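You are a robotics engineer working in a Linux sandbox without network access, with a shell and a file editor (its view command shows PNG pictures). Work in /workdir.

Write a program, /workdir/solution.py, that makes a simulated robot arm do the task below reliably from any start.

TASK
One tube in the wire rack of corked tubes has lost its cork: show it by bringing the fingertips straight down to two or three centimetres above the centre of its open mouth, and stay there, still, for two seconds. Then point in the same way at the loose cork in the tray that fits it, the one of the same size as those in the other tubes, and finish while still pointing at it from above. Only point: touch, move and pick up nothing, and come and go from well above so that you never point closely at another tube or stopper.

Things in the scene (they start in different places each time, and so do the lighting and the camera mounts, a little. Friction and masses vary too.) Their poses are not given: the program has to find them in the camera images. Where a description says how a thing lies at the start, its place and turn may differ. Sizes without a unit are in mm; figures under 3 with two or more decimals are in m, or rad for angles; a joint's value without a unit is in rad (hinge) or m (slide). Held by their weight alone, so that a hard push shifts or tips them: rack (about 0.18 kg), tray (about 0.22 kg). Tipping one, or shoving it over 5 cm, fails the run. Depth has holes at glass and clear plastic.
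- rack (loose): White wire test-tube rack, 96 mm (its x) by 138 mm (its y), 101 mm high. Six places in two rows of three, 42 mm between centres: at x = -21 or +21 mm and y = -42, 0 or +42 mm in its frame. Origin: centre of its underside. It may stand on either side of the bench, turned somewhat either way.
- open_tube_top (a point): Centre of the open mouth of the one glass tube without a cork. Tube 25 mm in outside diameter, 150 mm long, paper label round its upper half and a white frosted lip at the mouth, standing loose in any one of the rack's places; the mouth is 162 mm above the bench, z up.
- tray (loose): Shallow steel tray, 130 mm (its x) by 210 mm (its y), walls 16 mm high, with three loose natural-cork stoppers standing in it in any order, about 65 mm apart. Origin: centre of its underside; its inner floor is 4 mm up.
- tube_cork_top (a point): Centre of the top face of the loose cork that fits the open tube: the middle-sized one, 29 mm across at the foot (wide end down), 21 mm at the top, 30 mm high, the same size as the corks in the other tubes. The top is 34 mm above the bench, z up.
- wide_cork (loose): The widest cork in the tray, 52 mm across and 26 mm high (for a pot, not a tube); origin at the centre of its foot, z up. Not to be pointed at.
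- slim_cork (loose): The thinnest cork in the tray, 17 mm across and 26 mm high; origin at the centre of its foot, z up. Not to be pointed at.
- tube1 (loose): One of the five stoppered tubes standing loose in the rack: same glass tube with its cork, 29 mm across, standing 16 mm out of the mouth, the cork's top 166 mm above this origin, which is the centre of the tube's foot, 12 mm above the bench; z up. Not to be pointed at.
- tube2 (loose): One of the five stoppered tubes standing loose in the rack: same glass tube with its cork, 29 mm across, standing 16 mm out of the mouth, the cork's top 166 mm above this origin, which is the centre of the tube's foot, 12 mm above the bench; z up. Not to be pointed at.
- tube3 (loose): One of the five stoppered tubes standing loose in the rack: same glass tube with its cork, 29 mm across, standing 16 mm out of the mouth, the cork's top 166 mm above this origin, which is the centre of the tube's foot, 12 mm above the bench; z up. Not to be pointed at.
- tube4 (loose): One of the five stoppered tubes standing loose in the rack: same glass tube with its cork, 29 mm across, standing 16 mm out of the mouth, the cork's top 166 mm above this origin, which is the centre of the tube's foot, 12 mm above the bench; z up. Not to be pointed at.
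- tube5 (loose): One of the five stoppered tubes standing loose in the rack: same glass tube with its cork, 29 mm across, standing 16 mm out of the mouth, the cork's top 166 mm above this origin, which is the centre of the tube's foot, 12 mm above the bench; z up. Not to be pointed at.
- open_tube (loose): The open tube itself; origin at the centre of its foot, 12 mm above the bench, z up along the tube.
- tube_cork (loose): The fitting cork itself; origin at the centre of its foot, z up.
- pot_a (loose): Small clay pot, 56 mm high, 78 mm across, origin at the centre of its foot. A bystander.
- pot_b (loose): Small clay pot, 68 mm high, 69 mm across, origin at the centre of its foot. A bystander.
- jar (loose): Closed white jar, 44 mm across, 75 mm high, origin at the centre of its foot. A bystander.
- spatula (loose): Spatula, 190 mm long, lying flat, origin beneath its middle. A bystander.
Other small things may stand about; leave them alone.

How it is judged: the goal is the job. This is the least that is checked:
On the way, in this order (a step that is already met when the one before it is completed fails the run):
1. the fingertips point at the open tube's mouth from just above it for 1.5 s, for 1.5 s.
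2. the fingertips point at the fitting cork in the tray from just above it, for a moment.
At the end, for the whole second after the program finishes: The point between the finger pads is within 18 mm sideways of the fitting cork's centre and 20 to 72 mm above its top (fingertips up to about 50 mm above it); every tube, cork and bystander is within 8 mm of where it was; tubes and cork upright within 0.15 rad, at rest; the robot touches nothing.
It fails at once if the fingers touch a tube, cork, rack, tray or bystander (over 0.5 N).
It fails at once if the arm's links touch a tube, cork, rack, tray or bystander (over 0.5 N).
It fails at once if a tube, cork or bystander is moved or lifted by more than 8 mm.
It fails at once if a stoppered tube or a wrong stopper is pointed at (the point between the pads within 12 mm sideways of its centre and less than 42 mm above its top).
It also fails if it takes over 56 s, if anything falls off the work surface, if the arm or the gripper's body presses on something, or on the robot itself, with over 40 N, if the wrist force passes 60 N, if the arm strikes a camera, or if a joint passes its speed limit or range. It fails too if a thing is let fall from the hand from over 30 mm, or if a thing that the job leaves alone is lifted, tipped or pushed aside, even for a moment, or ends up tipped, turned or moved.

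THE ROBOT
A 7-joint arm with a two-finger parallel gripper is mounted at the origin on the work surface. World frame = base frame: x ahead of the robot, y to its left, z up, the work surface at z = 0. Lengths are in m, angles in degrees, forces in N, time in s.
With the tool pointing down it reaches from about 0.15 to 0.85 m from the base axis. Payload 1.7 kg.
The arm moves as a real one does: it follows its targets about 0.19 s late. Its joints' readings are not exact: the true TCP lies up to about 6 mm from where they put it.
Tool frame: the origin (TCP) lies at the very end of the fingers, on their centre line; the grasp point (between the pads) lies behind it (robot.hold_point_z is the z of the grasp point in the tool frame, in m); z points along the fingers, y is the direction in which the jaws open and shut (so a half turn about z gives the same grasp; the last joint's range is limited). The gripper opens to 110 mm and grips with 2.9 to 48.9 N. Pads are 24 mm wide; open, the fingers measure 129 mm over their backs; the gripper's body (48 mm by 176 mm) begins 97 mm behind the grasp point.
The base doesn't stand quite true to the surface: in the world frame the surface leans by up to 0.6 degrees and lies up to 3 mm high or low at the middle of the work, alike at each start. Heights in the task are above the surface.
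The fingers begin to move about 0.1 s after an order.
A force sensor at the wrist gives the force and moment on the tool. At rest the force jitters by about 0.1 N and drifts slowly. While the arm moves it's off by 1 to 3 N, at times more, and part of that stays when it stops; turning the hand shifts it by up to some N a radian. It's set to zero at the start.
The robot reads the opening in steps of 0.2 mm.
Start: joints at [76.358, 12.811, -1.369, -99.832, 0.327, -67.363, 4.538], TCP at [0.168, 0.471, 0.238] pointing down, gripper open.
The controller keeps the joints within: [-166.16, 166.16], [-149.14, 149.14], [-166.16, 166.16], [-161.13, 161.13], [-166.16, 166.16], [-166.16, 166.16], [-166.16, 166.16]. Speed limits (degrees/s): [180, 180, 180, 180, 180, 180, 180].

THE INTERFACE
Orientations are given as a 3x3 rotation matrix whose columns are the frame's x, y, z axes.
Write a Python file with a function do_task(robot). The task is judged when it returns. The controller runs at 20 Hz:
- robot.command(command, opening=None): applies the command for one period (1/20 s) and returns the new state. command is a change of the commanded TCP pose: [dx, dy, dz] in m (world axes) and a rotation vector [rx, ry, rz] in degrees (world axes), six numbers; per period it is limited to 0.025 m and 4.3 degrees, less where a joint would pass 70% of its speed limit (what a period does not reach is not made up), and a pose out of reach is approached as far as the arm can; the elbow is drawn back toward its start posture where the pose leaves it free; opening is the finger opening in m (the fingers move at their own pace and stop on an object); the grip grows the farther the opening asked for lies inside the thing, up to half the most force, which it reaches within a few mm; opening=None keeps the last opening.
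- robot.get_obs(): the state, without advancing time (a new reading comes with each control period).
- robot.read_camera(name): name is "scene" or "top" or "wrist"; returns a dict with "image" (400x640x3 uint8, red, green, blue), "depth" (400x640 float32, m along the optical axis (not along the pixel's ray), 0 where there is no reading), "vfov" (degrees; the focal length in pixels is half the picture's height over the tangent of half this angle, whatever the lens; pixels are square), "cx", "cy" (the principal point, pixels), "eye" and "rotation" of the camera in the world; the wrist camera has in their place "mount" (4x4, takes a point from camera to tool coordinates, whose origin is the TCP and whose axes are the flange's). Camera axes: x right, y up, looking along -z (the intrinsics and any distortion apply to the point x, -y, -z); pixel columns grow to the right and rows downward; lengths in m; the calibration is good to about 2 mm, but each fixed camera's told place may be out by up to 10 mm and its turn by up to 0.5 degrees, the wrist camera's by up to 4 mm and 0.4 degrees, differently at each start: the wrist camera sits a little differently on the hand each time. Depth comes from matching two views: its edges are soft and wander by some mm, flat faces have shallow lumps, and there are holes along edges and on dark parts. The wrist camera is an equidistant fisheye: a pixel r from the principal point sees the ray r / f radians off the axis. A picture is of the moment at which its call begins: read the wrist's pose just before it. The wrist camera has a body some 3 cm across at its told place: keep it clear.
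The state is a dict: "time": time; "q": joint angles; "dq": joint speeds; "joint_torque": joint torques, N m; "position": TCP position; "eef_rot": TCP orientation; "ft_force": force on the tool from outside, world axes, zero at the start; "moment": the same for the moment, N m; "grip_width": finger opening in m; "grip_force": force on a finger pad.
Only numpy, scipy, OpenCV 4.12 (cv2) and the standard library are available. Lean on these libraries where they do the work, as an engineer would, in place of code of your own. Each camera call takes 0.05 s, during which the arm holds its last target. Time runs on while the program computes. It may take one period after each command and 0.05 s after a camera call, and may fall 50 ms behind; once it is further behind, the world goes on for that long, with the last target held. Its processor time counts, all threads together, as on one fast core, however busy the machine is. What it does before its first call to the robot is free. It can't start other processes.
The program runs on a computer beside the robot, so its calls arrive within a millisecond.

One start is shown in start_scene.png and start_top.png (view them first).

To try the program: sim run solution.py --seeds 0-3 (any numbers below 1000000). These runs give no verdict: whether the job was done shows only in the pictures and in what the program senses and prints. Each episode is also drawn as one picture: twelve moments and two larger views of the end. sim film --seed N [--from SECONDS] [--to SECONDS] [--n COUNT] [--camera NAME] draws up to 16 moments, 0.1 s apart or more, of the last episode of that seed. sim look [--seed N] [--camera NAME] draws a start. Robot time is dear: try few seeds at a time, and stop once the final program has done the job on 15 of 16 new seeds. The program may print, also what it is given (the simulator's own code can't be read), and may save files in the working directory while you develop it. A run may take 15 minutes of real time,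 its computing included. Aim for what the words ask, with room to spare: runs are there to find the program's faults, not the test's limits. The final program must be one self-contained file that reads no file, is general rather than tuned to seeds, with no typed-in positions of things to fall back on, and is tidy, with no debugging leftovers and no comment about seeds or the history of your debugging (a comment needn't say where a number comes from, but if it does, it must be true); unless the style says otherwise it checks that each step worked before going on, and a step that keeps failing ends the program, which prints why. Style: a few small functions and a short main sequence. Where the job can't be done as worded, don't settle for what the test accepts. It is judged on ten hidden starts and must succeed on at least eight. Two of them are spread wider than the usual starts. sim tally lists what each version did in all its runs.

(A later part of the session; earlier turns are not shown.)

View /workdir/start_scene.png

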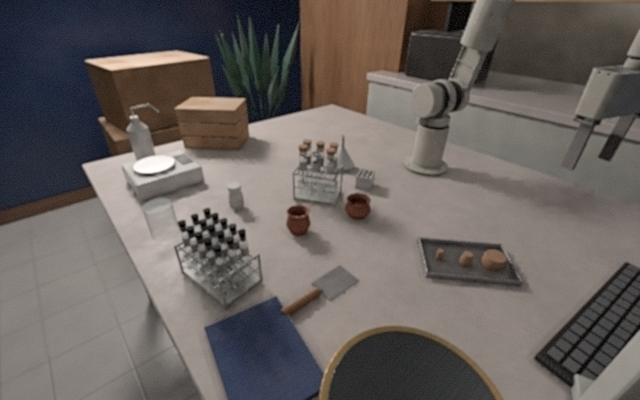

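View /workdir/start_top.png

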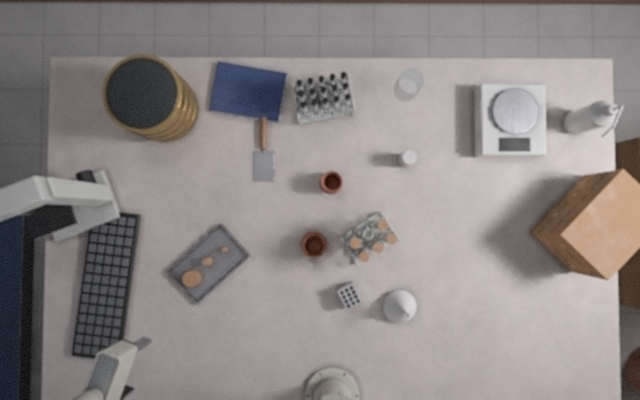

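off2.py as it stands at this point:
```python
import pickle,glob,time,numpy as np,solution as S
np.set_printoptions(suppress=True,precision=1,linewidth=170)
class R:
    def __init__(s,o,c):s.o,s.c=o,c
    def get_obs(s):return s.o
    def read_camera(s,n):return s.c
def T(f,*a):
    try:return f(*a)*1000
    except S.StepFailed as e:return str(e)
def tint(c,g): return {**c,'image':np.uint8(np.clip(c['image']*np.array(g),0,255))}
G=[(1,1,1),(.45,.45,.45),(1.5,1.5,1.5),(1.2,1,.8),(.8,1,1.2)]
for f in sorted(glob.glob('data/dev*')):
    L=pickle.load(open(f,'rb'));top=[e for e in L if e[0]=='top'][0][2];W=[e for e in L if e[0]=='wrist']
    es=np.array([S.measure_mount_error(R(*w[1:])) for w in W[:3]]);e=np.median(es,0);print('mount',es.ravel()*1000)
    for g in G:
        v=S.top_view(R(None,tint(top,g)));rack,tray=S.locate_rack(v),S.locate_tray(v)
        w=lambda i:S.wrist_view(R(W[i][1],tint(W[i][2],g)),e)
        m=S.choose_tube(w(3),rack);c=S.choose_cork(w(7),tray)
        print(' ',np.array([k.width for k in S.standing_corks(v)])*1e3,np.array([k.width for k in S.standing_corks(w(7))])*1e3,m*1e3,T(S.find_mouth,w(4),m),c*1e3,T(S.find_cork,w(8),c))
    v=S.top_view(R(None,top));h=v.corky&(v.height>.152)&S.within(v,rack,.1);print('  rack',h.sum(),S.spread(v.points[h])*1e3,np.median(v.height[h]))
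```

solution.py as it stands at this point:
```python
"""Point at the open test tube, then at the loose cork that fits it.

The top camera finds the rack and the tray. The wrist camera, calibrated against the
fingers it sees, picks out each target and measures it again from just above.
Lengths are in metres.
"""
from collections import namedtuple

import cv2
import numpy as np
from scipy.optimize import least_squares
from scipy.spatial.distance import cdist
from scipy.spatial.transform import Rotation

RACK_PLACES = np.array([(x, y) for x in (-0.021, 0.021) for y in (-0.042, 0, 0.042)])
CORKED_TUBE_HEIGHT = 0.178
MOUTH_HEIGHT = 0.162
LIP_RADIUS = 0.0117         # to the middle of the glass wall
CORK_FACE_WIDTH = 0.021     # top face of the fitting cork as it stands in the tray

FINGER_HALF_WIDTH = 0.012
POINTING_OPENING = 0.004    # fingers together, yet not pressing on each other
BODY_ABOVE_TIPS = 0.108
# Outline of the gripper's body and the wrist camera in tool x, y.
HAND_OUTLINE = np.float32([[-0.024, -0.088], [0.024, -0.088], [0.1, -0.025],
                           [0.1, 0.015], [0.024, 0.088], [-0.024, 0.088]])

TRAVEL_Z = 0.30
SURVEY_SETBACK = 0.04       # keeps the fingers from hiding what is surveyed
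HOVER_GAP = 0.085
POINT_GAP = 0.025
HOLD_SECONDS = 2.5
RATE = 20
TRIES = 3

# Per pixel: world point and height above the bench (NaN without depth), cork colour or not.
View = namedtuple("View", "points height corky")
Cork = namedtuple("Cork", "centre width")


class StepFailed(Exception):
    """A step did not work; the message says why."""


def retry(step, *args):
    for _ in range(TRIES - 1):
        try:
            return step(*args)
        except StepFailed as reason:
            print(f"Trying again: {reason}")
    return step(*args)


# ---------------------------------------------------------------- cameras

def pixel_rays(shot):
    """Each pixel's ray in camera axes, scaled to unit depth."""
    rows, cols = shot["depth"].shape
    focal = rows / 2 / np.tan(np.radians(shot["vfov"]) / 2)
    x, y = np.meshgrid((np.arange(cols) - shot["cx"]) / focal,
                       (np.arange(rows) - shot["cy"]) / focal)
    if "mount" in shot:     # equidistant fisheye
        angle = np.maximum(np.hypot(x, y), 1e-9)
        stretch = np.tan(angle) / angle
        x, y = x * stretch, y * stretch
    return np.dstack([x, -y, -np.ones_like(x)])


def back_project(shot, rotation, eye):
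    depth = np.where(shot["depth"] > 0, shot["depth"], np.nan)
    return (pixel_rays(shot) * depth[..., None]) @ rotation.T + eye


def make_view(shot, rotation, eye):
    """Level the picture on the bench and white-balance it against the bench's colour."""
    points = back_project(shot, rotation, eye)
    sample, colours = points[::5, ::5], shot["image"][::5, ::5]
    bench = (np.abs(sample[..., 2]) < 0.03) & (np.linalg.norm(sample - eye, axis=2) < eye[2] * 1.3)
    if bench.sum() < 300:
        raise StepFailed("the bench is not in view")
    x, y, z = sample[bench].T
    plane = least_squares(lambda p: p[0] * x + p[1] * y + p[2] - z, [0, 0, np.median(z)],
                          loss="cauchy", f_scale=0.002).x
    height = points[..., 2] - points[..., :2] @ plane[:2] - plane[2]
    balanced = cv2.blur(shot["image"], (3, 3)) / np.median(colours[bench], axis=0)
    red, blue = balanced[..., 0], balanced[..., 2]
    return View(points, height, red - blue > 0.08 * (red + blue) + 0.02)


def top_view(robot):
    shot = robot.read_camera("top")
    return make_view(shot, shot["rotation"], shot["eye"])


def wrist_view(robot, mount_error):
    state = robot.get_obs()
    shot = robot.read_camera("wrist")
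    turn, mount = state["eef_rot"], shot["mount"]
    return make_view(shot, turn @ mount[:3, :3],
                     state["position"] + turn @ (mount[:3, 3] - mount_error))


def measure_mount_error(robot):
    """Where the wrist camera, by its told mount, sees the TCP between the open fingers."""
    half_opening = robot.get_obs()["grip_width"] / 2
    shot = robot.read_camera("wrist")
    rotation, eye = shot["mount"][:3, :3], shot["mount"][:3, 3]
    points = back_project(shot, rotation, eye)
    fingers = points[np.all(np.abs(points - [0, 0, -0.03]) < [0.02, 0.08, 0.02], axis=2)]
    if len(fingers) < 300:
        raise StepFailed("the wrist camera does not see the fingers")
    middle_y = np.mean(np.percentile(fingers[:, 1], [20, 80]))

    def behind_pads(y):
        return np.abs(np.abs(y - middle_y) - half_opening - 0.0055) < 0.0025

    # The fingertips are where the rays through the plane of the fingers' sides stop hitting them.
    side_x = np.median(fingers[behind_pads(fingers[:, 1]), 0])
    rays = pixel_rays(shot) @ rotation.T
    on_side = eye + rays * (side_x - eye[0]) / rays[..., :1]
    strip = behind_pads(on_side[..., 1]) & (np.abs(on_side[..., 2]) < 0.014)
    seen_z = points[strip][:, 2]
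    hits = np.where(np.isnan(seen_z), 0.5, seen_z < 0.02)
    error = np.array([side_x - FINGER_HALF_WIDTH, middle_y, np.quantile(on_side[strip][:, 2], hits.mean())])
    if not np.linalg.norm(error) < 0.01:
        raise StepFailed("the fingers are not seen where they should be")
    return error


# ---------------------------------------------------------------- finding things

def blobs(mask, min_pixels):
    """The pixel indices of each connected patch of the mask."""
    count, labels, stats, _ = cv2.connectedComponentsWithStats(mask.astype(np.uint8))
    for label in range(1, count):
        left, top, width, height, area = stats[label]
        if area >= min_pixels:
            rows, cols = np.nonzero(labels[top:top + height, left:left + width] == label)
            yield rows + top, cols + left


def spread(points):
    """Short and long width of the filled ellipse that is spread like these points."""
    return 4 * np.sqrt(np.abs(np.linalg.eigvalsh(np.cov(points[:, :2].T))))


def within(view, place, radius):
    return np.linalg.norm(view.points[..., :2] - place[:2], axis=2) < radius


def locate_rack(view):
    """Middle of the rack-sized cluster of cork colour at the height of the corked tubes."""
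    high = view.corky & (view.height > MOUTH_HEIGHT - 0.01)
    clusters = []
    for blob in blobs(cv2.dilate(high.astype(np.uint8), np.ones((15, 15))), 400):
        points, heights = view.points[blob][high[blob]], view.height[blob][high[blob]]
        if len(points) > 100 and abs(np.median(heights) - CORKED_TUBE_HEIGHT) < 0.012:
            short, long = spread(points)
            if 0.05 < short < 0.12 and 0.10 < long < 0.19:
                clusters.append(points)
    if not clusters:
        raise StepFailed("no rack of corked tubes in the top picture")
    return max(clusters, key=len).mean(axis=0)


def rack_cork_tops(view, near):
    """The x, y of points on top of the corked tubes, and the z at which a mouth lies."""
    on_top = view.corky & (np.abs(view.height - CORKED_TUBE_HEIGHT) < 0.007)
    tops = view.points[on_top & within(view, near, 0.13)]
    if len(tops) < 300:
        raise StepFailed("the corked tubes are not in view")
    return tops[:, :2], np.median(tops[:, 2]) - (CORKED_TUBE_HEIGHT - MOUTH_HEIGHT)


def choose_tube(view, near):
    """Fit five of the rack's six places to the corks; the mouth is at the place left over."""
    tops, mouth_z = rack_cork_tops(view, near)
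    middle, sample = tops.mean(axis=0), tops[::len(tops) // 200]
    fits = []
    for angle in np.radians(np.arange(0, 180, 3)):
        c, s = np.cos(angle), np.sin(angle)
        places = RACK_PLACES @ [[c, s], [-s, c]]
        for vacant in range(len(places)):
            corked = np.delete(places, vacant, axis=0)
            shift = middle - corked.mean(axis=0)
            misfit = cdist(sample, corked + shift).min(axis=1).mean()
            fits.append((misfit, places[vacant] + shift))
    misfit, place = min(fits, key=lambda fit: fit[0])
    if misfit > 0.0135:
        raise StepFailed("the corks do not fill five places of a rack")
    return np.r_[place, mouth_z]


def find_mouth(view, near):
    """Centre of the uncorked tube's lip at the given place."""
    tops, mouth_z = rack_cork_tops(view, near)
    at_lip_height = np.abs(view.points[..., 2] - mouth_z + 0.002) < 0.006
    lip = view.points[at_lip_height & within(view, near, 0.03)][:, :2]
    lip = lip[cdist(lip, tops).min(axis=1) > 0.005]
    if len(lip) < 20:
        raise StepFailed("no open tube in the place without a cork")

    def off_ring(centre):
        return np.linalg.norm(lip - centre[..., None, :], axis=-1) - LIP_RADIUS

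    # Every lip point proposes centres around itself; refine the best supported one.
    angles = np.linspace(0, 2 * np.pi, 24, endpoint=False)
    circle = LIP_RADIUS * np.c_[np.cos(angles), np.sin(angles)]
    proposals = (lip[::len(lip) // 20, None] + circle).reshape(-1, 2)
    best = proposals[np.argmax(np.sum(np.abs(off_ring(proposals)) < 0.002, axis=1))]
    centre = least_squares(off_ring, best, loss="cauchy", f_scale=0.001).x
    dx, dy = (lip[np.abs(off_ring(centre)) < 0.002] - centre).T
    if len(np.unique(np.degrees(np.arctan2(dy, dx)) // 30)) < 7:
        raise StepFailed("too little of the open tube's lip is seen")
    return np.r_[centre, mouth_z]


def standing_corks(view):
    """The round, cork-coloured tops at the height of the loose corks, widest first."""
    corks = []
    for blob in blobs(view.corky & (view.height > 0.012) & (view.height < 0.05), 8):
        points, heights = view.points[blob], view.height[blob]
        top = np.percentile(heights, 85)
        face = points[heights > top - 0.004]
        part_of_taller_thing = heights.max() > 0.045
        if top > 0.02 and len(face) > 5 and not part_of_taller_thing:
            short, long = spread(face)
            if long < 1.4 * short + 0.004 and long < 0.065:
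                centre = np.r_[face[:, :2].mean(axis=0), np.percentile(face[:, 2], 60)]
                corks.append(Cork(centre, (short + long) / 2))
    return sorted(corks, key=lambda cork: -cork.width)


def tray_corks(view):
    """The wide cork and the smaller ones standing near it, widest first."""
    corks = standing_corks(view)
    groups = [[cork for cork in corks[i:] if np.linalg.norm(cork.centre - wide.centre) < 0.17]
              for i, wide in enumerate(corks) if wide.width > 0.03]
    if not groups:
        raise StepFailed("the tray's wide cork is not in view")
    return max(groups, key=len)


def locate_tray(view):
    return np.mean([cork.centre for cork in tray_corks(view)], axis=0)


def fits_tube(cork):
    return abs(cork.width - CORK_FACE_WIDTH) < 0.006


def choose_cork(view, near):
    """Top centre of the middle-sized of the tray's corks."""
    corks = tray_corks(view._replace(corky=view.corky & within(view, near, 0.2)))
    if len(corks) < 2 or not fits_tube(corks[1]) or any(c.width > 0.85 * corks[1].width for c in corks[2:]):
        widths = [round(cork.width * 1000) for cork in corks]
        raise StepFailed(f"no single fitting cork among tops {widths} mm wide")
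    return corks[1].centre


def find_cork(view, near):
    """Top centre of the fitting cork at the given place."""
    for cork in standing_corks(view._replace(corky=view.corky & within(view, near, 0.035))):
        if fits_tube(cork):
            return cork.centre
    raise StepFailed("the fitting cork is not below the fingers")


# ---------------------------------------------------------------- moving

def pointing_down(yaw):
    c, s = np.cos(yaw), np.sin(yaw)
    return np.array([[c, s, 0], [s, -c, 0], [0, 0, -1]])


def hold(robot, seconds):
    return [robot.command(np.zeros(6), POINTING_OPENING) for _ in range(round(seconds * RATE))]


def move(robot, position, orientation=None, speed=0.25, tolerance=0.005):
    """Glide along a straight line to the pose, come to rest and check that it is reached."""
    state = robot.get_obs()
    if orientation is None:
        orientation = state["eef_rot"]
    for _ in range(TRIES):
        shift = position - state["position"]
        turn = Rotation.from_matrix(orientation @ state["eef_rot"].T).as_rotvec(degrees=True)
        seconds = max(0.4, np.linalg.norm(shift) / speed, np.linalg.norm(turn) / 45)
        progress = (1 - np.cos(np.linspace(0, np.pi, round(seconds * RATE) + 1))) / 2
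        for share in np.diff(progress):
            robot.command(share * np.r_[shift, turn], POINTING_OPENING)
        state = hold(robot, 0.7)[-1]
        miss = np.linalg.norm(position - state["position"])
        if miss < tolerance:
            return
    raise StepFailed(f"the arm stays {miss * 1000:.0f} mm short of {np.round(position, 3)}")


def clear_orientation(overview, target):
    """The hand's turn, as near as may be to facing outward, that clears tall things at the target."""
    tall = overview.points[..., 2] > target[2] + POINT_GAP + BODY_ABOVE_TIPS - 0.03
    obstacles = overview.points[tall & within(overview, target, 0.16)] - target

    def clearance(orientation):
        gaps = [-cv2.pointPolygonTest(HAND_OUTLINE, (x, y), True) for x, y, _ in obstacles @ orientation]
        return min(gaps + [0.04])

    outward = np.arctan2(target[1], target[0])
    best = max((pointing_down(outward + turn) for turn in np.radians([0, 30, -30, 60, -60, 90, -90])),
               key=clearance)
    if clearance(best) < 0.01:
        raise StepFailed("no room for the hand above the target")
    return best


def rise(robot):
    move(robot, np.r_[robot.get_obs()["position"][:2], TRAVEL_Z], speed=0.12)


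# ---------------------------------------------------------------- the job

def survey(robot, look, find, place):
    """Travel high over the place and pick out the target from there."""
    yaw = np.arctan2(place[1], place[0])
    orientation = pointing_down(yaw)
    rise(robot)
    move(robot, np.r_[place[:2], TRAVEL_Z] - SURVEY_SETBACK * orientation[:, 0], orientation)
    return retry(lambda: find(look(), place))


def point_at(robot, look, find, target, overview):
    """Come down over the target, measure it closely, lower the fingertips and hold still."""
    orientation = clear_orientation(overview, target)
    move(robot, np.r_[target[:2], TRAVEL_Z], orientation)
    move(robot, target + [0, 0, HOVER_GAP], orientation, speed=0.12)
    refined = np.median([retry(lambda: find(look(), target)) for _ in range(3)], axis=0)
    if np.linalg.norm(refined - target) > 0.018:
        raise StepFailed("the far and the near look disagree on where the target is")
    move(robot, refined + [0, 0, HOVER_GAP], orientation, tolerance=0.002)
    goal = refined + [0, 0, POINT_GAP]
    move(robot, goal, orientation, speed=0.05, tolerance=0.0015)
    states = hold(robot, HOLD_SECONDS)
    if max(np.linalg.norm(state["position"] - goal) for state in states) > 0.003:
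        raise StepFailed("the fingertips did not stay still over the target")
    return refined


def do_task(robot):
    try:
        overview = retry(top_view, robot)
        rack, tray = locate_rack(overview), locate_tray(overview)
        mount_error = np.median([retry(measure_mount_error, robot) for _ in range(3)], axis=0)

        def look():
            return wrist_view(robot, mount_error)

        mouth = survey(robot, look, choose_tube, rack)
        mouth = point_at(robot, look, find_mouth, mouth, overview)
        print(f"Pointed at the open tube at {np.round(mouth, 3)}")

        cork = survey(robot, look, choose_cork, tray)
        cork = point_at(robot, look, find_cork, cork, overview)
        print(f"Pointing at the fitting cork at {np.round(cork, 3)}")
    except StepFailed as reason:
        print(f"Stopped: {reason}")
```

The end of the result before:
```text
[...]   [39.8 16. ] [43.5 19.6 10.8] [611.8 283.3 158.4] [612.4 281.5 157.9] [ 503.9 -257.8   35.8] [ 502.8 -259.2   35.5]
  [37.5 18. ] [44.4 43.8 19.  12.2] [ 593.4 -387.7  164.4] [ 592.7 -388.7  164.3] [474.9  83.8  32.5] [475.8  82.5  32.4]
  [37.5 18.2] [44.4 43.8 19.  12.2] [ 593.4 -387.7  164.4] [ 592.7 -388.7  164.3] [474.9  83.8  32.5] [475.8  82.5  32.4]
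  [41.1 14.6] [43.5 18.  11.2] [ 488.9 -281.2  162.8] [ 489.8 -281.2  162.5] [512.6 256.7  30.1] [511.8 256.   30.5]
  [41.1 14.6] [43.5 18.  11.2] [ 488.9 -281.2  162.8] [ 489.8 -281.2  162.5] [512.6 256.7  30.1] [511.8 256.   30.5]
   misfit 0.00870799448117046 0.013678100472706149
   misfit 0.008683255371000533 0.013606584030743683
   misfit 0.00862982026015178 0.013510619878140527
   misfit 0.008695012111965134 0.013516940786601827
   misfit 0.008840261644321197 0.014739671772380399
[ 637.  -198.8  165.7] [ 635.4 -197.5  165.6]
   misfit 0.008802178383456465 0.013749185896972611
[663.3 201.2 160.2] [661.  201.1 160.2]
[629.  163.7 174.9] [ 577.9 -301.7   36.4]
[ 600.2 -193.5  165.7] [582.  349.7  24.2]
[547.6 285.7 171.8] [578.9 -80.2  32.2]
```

```bash
cd /workdir; sed -i 's/misfit > 0.0135/misfit > 0.012/' solution.py; python3 - <<'E'
exec(open('off2.py').read().split('G=[')[0])
import cv2
L=pickle.load(open(sorted(glob.glob('data/dev*'))[2],'rb'));W=[e for e in L if e[0]=='wrist'];v=S.wrist_view(R(*W[7][1:]),0)
print([(c.centre*1e3,c.width) for c in S.standing_corks(v)])
im=W[7][2]['image'][...,::-1].copy();m=v.corky&(v.height>.012)&(v.height<.05);im2=im.copy();im2[m]=(0,255,0);cv2.imwrite('m.png',np.hstack([im,im2]))
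E
```

View /workdir/m.png

```text
[(array([-1059.8,  1426.5,    23.5]), np.float64(0.044432423030115104)), (array([498.4, 198.1,  32.7]), np.float64(0.04383735224149235)), (array([474.8,  82.6,  36.9]), np.float64(0.0189521617414554)), (array([451.9, 138.7,  31.8]), np.float64(0.012172197095946729))]
```

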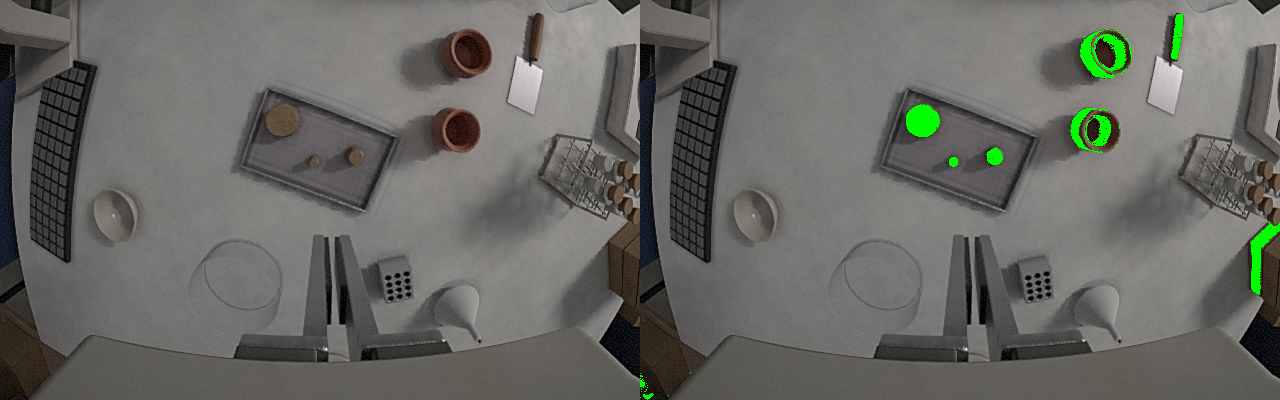

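```bash
cd /workdir; python3 - <<'E'
s=open('solution.py').read()
def rep(a,b):
    global s
    assert s.count(a)==1,a
    s=s.replace(a,b)
rep('''def standing_corks(view):
    """The round, cork-coloured tops at the height of the loose corks, widest first."""
    corks = []
    for blob in blobs(view.corky & (view.height > 0.012) & (view.height < 0.05), 8):
''','''def standing_corks(view, near, radius):
    """The round, cork-coloured tops at the height of the loose corks, widest first."""
    low = (view.height > 0.012) & (view.height < 0.05)
    corks = []
    for blob in blobs(view.corky & low & within(view, near, radius), 8):
''')
rep('''def tray_corks(view):''','''def tray_corks(view, near, radius):''')
rep('''    corks = standing_corks(view)
''','''    corks = standing_corks(view, near, radius)
''')
rep('''def locate_tray(view):
    return np.mean([cork.centre for cork in tray_corks(view)], axis=0)
''','''def locate_tray(view):
    return np.mean([cork.centre for cork in tray_corks(view, np.zeros(2), REACH)], axis=0)
''')
rep("tray_corks(view._replace(corky=view.corky & within(view, near, 0.2)))","tray_corks(view, near, 0.2)")
rep("standing_corks(view._replace(corky=view.corky & within(view, near, 0.035)))","standing_corks(view, near, 0.035)")
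rep("TRAVEL_Z = 0.30\n","REACH = 0.9\nTRAVEL_Z = 0.30\n")
rep('''def survey(robot''','''def look_over_bench(robot):
    """The top camera's view, and the rough places of the rack and the tray in it."""
    overview = top_view(robot)
    return overview, locate_rack(overview), locate_tray(overview)


def survey(robot''')
rep('''        overview = retry(top_view, robot)
        rack, tray = locate_rack(overview), locate_tray(overview)
''','''        overview, rack, tray = retry(look_over_bench, robot)
''')
rep('''    yaw = np.arctan2(place[1], place[0])
    orientation = pointing_down(yaw)
    rise(robot)
''','''    orientation = pointing_down(np.arctan2(place[1], place[0]))
    rise(robot)
''')
open('solution.py','w').write(s)
E
sed -i 's/S.standing_corks(v)/S.standing_corks(v,tray,.3)/; s/S.standing_corks(w(7))/S.standing_corks(w(7),tray,.3)/' off2.py; python3 off2.py | awk 'NR%7==2' && sim run solution.py --seeds 100-107
```

```text
  [41.1 16.4] [44.5 20.1 10.8] [ 488.7 -280.9  163.6] [ 488.  -280.7  163.6] [404.  263.1  31. ] [403.1 262.8  31.2]
  [39.7 16. ] [43.4 19.6 10.7] [611.8 283.3 158.4] [612.4 281.5 157.9] [ 503.9 -257.8   35.8] [ 502.8 -259.2   35.5]
  [37.5 18. ] [43.8 19.  12.2] [ 593.4 -387.7  164.4] [ 592.7 -388.7  164.3] [474.9  83.8  32.5] [475.8  82.5  32.4]
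  [41.1 14.6] [43.5 18.  11.2] [ 488.9 -281.2  162.8] [ 489.8 -281.2  162.5] [512.6 256.7  30.1] [511.8 256.   30.5]
seed 100: ran (26.25 s)
  peaks (forces smoothed over 0.04 s; joint_speed as a share of its limit): {'wrist_N': 1.47, 'joint_speed': 0.26}
  printed:
    Pointed at the open tube at [0.52  0.312 0.158]
    Pointing at the fitting cork at [ 0.644 -0.234  0.035]
seed 101: ran (28.2 s)
  peaks (forces smoothed over 0.04 s; joint_speed as a share of its limit): {'wrist_N': 1.1, 'joint_speed': 0.29}
  printed:
    Pointed at the open tube at [ 0.512 -0.322  0.164]
    Pointing at the fitting cork at [0.67  0.246 0.031]
seed 102: ran (26.35 s)
  peaks (forces smoothed over 0.04 s; joint_speed as a share of its limit): {'wrist_N': 1.4, 'joint_speed': 0.19}
  printed:
    Pointed at the open tube at [0.495 0.282 0.157]
    Pointing at the fitting cork at [ 0.647 -0.17   0.034]
seed 103: ran (28.8 s)
  peaks (forces smoothed over 0.04 s; joint_speed as a share of its limit): {'wrist_N': 1.42, 'joint_speed': 0.3}
  printed:
    Pointed at the open tube at [ 0.543 -0.386  0.164]
    Pointing at the fitting cork at [0.463 0.253 0.031]
seed 104: ran (26.45 s)
  peaks (forces smoothed over 0.04 s; joint_speed as a share of its limit): {'wrist_N': 1.42, 'joint_speed': 0.29}
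  printed:
    Pointed at the open tube at [0.618 0.274 0.158]
    Pointing at the fitting cork at [ 0.554 -0.255  0.036]
seed 105: ran (26.4 s)
  peaks (forces smoothed over 0.04 s; joint_speed as a share of its limit): {'wrist_N': 1.25, 'joint_speed': 0.2}
  printed:
    Pointed at the open tube at [0.464 0.265 0.16 ]
    Pointing at the fitting cork at [ 0.465 -0.307  0.038]
seed 106: ran (26.6 s)
  peaks (forces smoothed over 0.04 s; joint_speed as a share of its limit): {'wrist_N': 1.28, 'joint_speed': 0.2}
  printed:
    Pointed at the open tube at [0.538 0.182 0.159]
    Pointing at the fitting cork at [ 0.602 -0.242  0.035]
seed 107: ran (26.4 s)
  peaks (forces smoothed over 0.04 s; joint_speed as a share of its limit): {'wrist_N': 0.87, 'joint_speed': 0.19}
  printed:
    Pointed at the open tube at [0.555 0.305 0.158]
    Pointing at the fitting cork at [ 0.522 -0.166  0.034]
seed 100 drawn, picture: /workdir/pics/film_17_100.png
seed 101 drawn, picture: /workdir/pics/film_17_101.png
seed 102 drawn, picture: /workdir/pics/film_17_102.png
seed 103 drawn, picture: /workdir/pics/film_17_103.png
seed 104 drawn, picture: /workdir/pics/film_17_104.png
seed 105 drawn, picture: /workdir/pics/film_17_105.png
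seed 106 drawn, picture: /workdir/pics/film_17_106.png
seed 107 drawn, picture: /workdir/pics/film_17_107.png
8 run
```

```bash
cd /workdir; cat > mont.py <<'E'
import cv2,sys,glob,numpy as np
t=[]
for s in range(int(sys.argv[1]),int(sys.argv[1])+8):
    a=cv2.imread(glob.glob(f'pics/film_*_{s}.png')[0])
    x=np.hstack([cv2.resize(a[225:450,300:600],(400,300)),a[780:1080,170:430],a[760:1060,720:1080]]);cv2.putText(x,str(s),(410,25),0,.8,(0,255,255),2);t.append(x)
cv2.imwrite('m.png',np.vstack([np.hstack(t[i:i+2]) for i in range(0,8,2)]))
E
python3 mont.py 100
```

View /workdir/m.png

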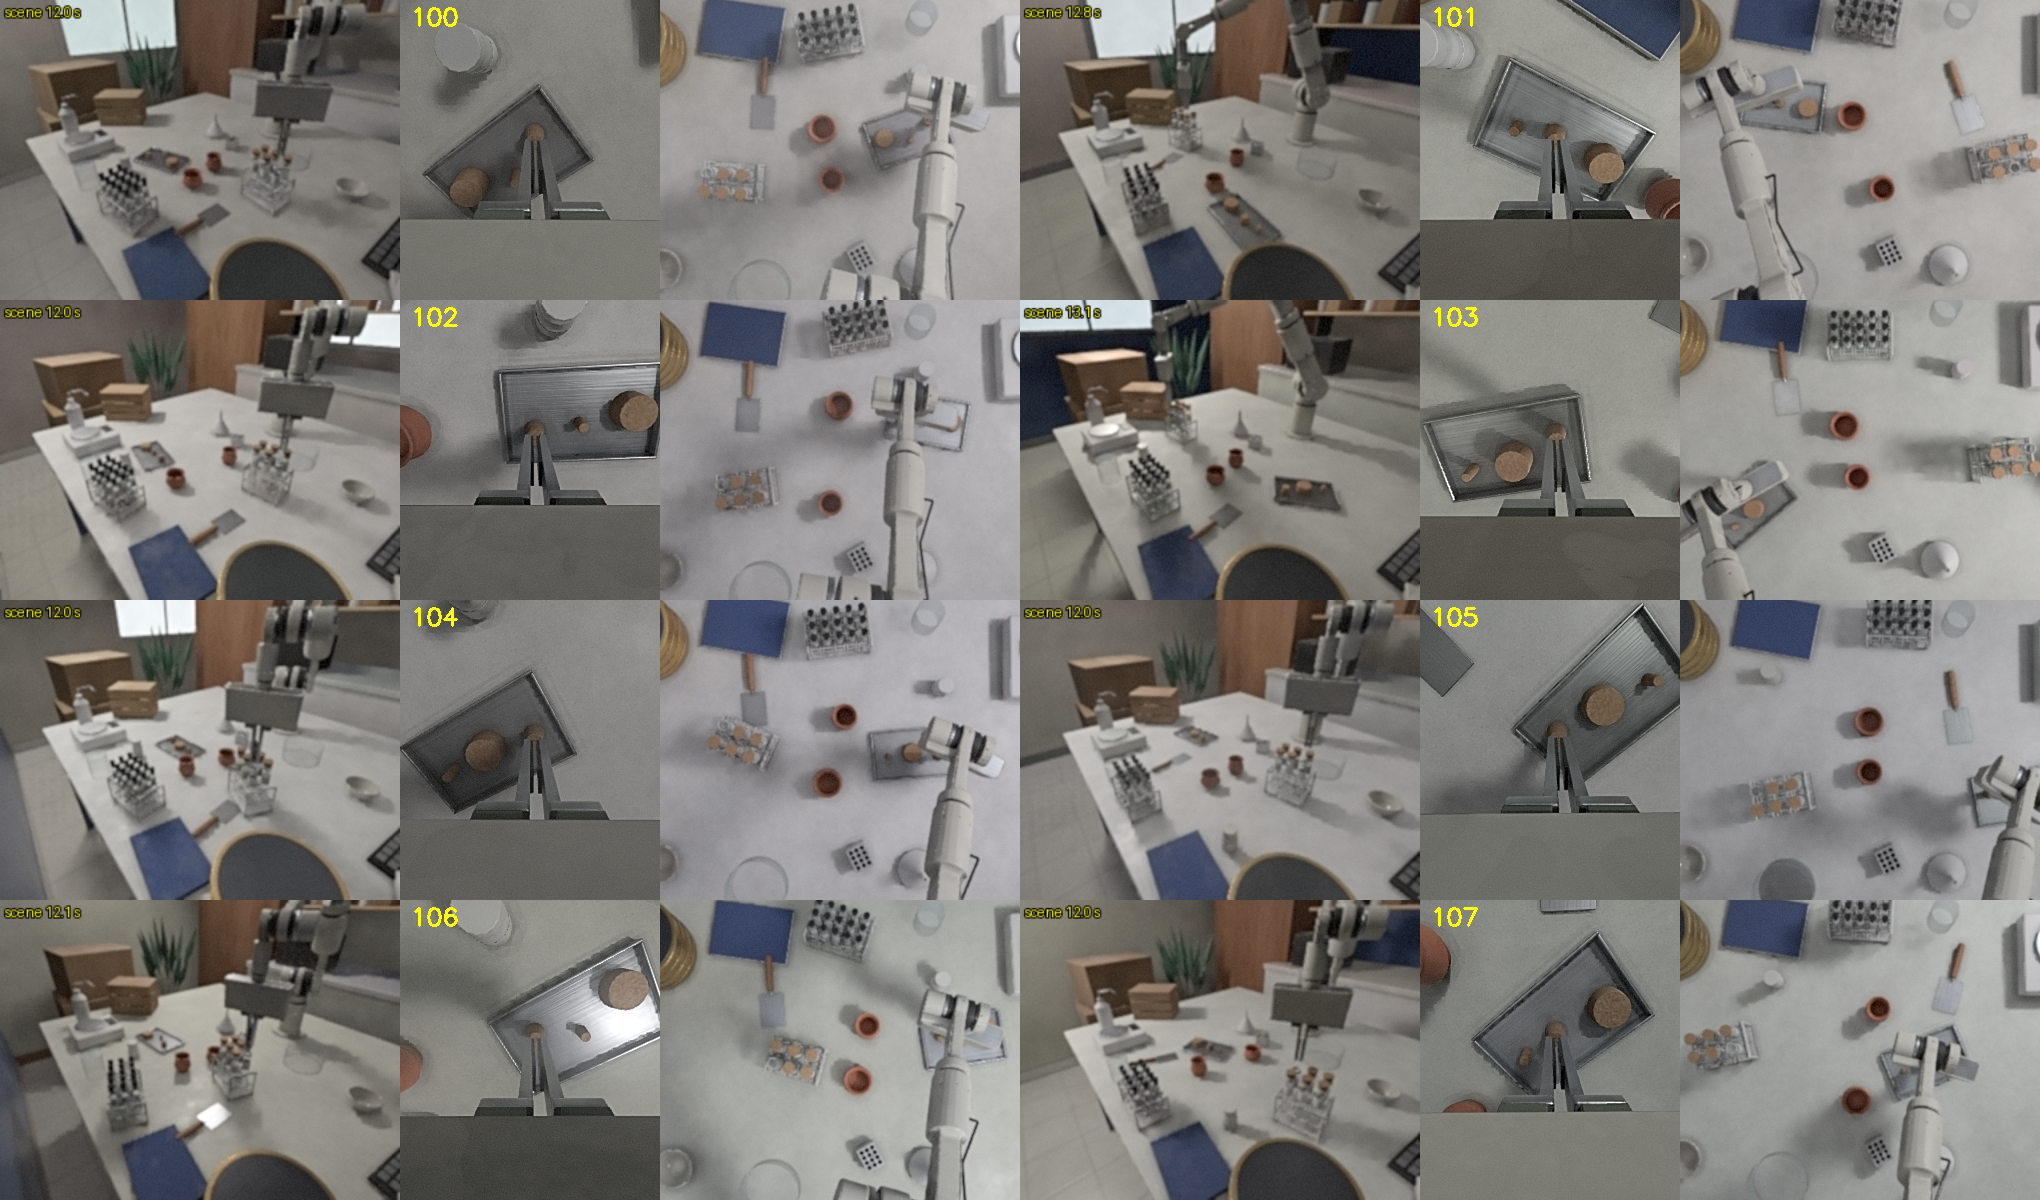

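```bash
cd /workdir; sim run solution.py --seeds 108-115 | grep -v drawn; python3 mont.py 108; sim film --seed 100 --from 10.3 --to 10.4 --n 1 --camera wrist
```

View /workdir/m.png

```text
seed 108: ran (26.85 s)
  peaks (forces smoothed over 0.04 s; joint_speed as a share of its limit): {'wrist_N': 1.13, 'joint_speed': 0.24}
  printed:
    Pointed at the open tube at [0.695 0.145 0.16 ]
    Pointing at the fitting cork at [ 0.429 -0.251  0.036]
seed 109: ran (28.75 s)
  peaks (forces smoothed over 0.04 s; joint_speed as a share of its limit): {'wrist_N': 1.47, 'joint_speed': 0.31}
  printed:
    Pointed at the open tube at [ 0.602 -0.352  0.164]
    Pointing at the fitting cork at [0.447 0.311 0.03 ]
seed 110: ran (26.25 s)
  peaks (forces smoothed over 0.04 s; joint_speed as a share of its limit): {'wrist_N': 1.06, 'joint_speed': 0.2}
  printed:
    Pointed at the open tube at [0.472 0.138 0.161]
    Pointing at the fitting cork at [ 0.564 -0.292  0.037]
seed 111: ran (26.25 s)
  peaks (forces smoothed over 0.04 s; joint_speed as a share of its limit): {'wrist_N': 1.58, 'joint_speed': 0.22}
  printed:
    Pointed at the open tube at [0.563 0.211 0.16 ]
    Pointing at the fitting cork at [ 0.592 -0.183  0.036]
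seed 112: ran (26.0 s)
  peaks (forces smoothed over 0.04 s; joint_speed as a share of its limit): {'wrist_N': 1.08, 'joint_speed': 0.18}
  printed:
    Pointed at the open tube at [0.486 0.39  0.157]
    Pointing at the fitting cork at [ 0.457 -0.112  0.034]
seed 113: ran (25.95 s)
  peaks (forces smoothed over 0.04 s; joint_speed as a share of its limit): {'wrist_N': 0.88, 'joint_speed': 0.18}
  printed:
    Pointed at the open tube at [0.462 0.328 0.159]
    Pointing at the fitting cork at [ 0.525 -0.148  0.036]
seed 114: ran (28.0 s)
  peaks (forces smoothed over 0.04 s; joint_speed as a share of its limit): {'wrist_N': 1.17, 'joint_speed': 0.27}
  printed:
    Pointed at the open tube at [ 0.628 -0.286  0.165]
    Pointing at the fitting cork at [0.537 0.228 0.032]
seed 115: ran (26.7 s)
  peaks (forces smoothed over 0.04 s; joint_speed as a share of its limit): {'wrist_N': 1.25, 'joint_speed': 0.26}
  printed:
    Pointed at the open tube at [ 0.532 -0.105  0.164]
    Pointing at the fitting cork at [0.638 0.262 0.033]
8 run
picture: /workdir/pics/part_0_100.png
```

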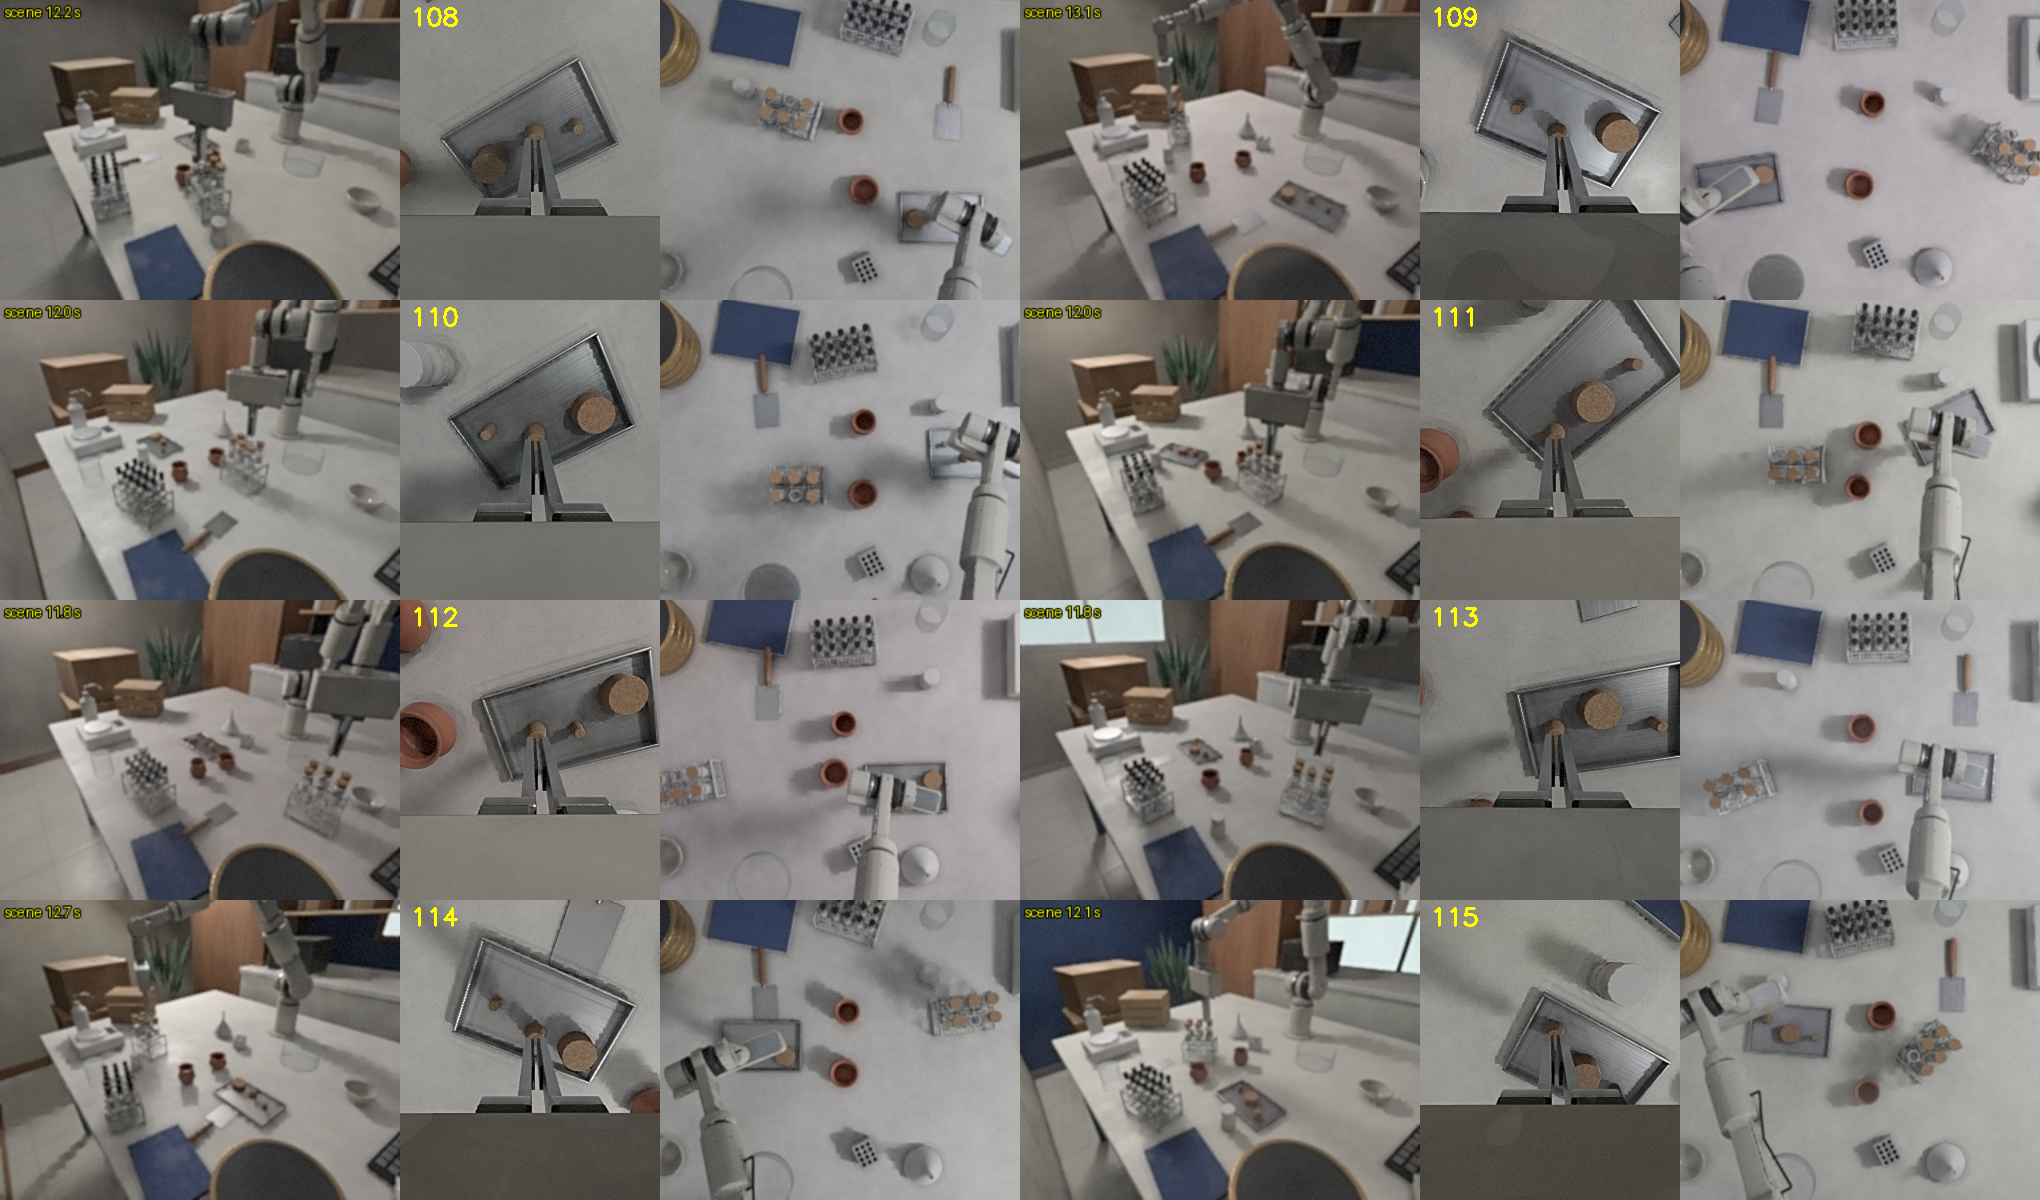

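```bash
cd /workdir; for s in $(seq 101 115); do sim film --seed $s --from 10.6 --to 10.7 --n 1 --camera wrist >/dev/null; done; python3 -c "
import cv2,glob,numpy as np
t=[]
for s in range(100,116):
    a=cv2.imread(sorted(glob.glob(f'pics/part_*_{s}.png'))[-1]);h,w=a.shape[:2]
    t.append(a)
print(a.shape)
cv2.imwrite('m.png',t[0])"; sim tally
```

View /workdir/m.png

```text
(450, 1200, 3)
version 1, grab.py: 3 runs, on seeds 0-2; peak wrist force 0 N, highest fall 0 mm, largest shift of a thing to be left alone 0 mm
version 2, explore.py: 2 runs, on seeds 1-2; peak wrist force 2 N, highest fall 0 mm, largest shift of a thing to be left alone 0 mm
version 3, dev.py: 4 runs, on seeds 3-6; peak wrist force 2 N, highest fall 0 mm, largest shift of a thing to be left alone 0 mm
version 4, solution.py as it stands: 16 runs, on seeds 100-115; peak wrist force 2 N, highest fall 0 mm, largest shift of a thing to be left alone 0 mm
```

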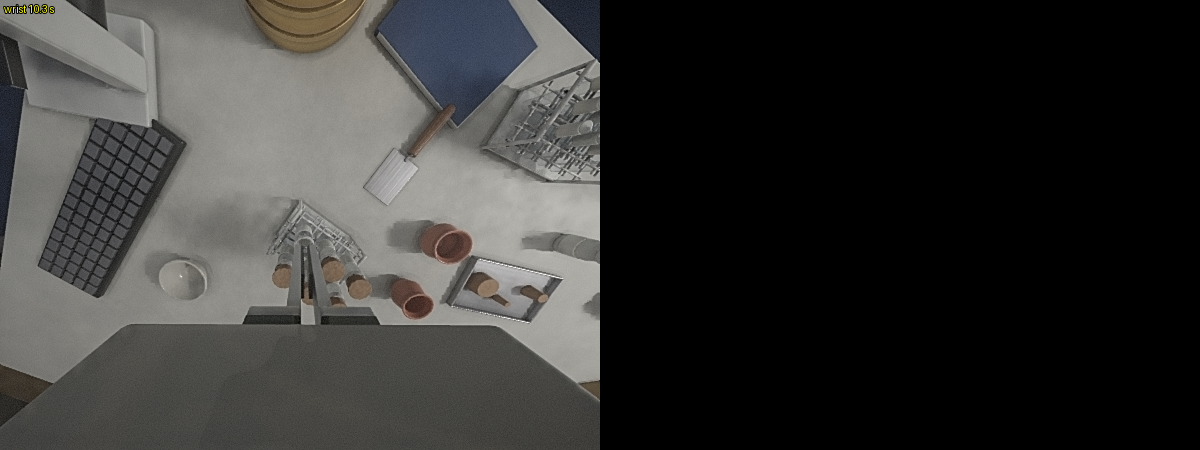

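```bash
cd /workdir; python3 -c "
import cv2,glob,numpy as np
t=[]
for s in range(100,116):
    a=cv2.imread(sorted(glob.glob(f'pics/part_*_{s}.png'))[-1])
    x=cv2.resize(a[190:310,245:365],None,fx=3,fy=3,interpolation=cv2.INTER_CUBIC);cv2.putText(x,str(s),(5,25),0,.8,(0,255,255),2);t.append(x)
cv2.imwrite('m.png',np.vstack([np.hstack(t[i:i+4]) for i in range(0,16,4)]))"; mkdir -p dev; mv an.py an2.py chk.py dev.py explore.py grab.py lib.py mont.py off*.py data m0.png m1.png m2.png dev/; sed -n 1,50p solution.py; awk 'length>110' solution.py
```

View /workdir/m.png

```text
"""Point at the open test tube, then at the loose cork that fits it.

The top camera finds the rack and the tray. The wrist camera, calibrated against the
fingers it sees, picks out each target and measures it again from just above.
Lengths are in metres.
"""
from collections import namedtuple

import cv2
import numpy as np
from scipy.optimize import least_squares
from scipy.spatial.distance import cdist
from scipy.spatial.transform import Rotation

RACK_PLACES = np.array([(x, y) for x in (-0.021, 0.021) for y in (-0.042, 0, 0.042)])
CORKED_TUBE_HEIGHT = 0.178
MOUTH_HEIGHT = 0.162
LIP_RADIUS = 0.0117         # to the middle of the glass wall
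CORK_FACE_WIDTH = 0.021     # top face of the fitting cork as it stands in the tray

FINGER_HALF_WIDTH = 0.012
POINTING_OPENING = 0.004    # fingers together, yet not pressing on each other
BODY_ABOVE_TIPS = 0.108
# Outline of the gripper's body and the wrist camera in tool x, y.
HAND_OUTLINE = np.float32([[-0.024, -0.088], [0.024, -0.088], [0.1, -0.025],
                           [0.1, 0.015], [0.024, 0.088], [-0.024, 0.088]])

REACH = 0.9
TRAVEL_Z = 0.30
SURVEY_SETBACK = 0.04       # keeps the fingers from hiding what is surveyed
HOVER_GAP = 0.085
POINT_GAP = 0.025
HOLD_SECONDS = 2.5
RATE = 20
TRIES = 3

# Per pixel: world point and height above the bench (NaN without depth), cork colour or not.
View = namedtuple("View", "points height corky")
Cork = namedtuple("Cork", "centre width")


class StepFailed(Exception):
    """A step did not work; the message says why."""


def retry(step, *args):
    for _ in range(TRIES - 1):
        try:
            return step(*args)
        except StepFailed as reason:
```

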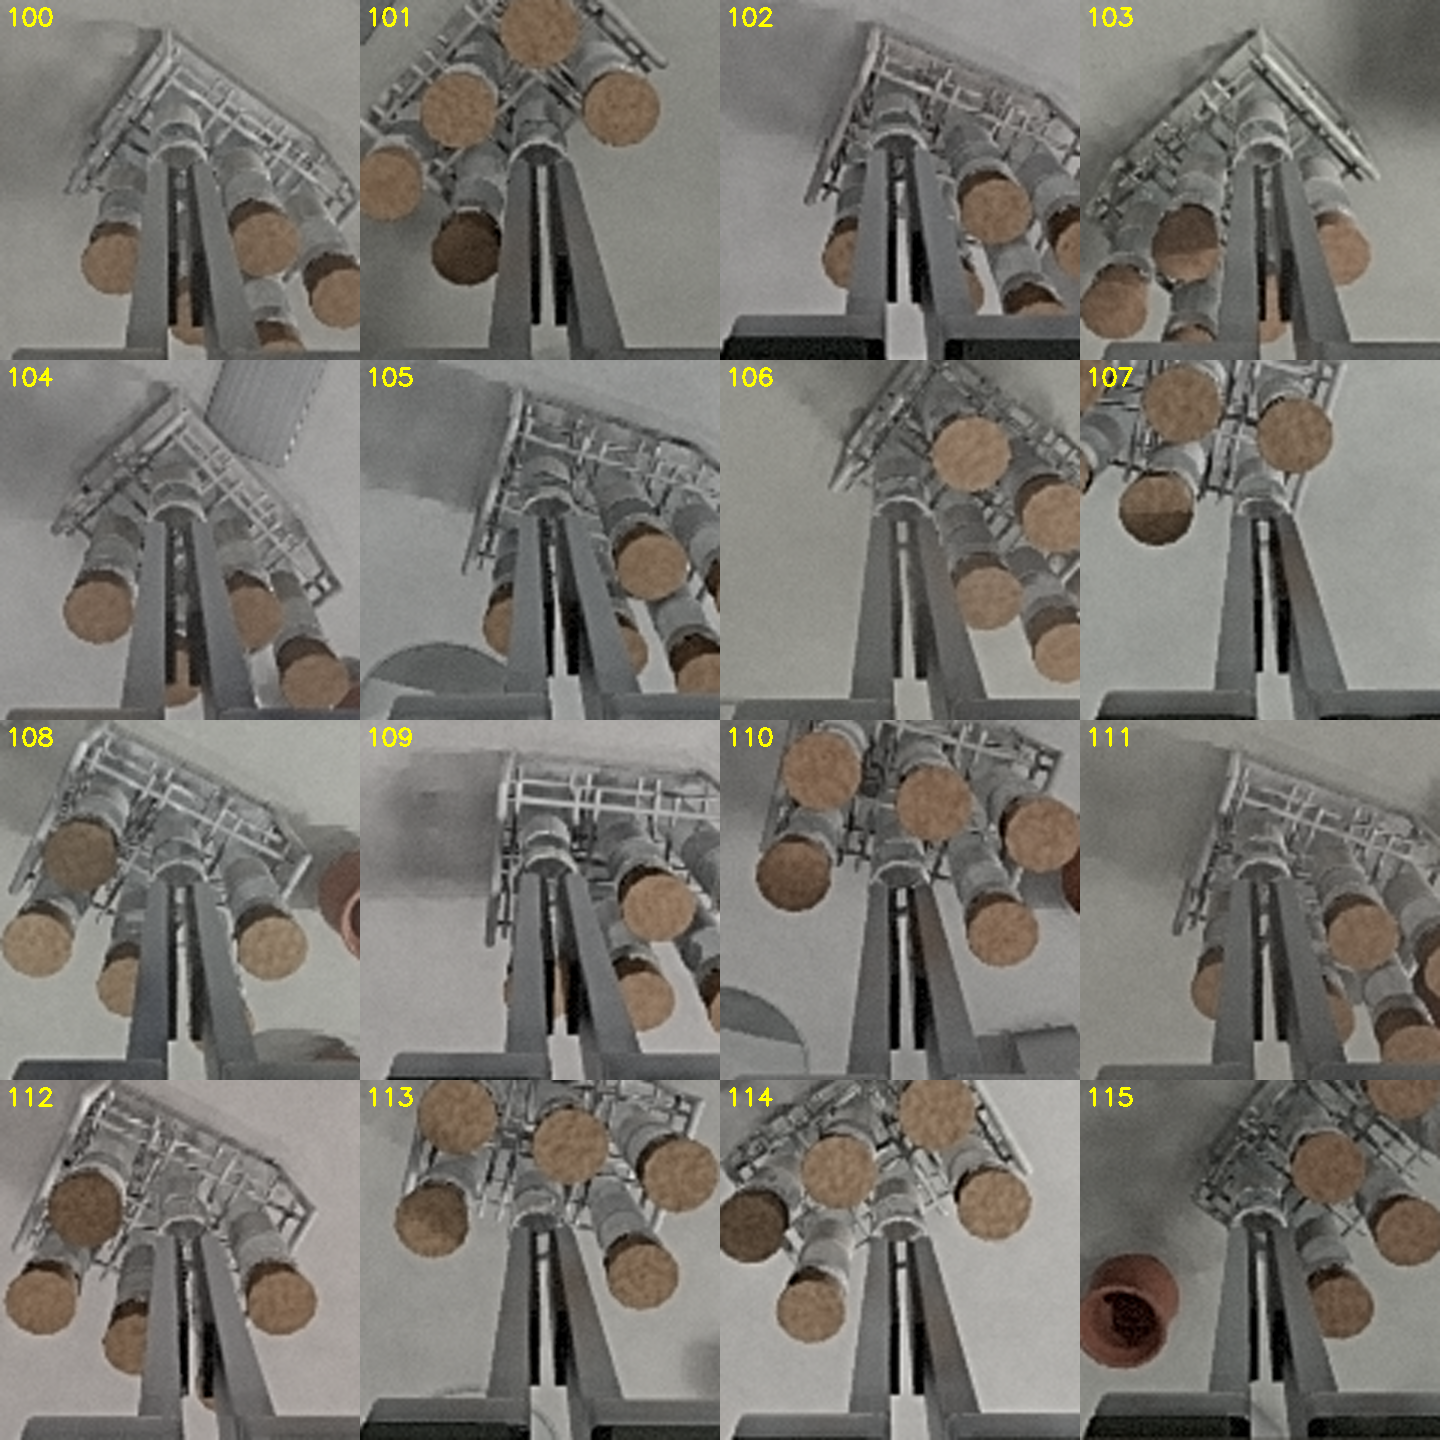

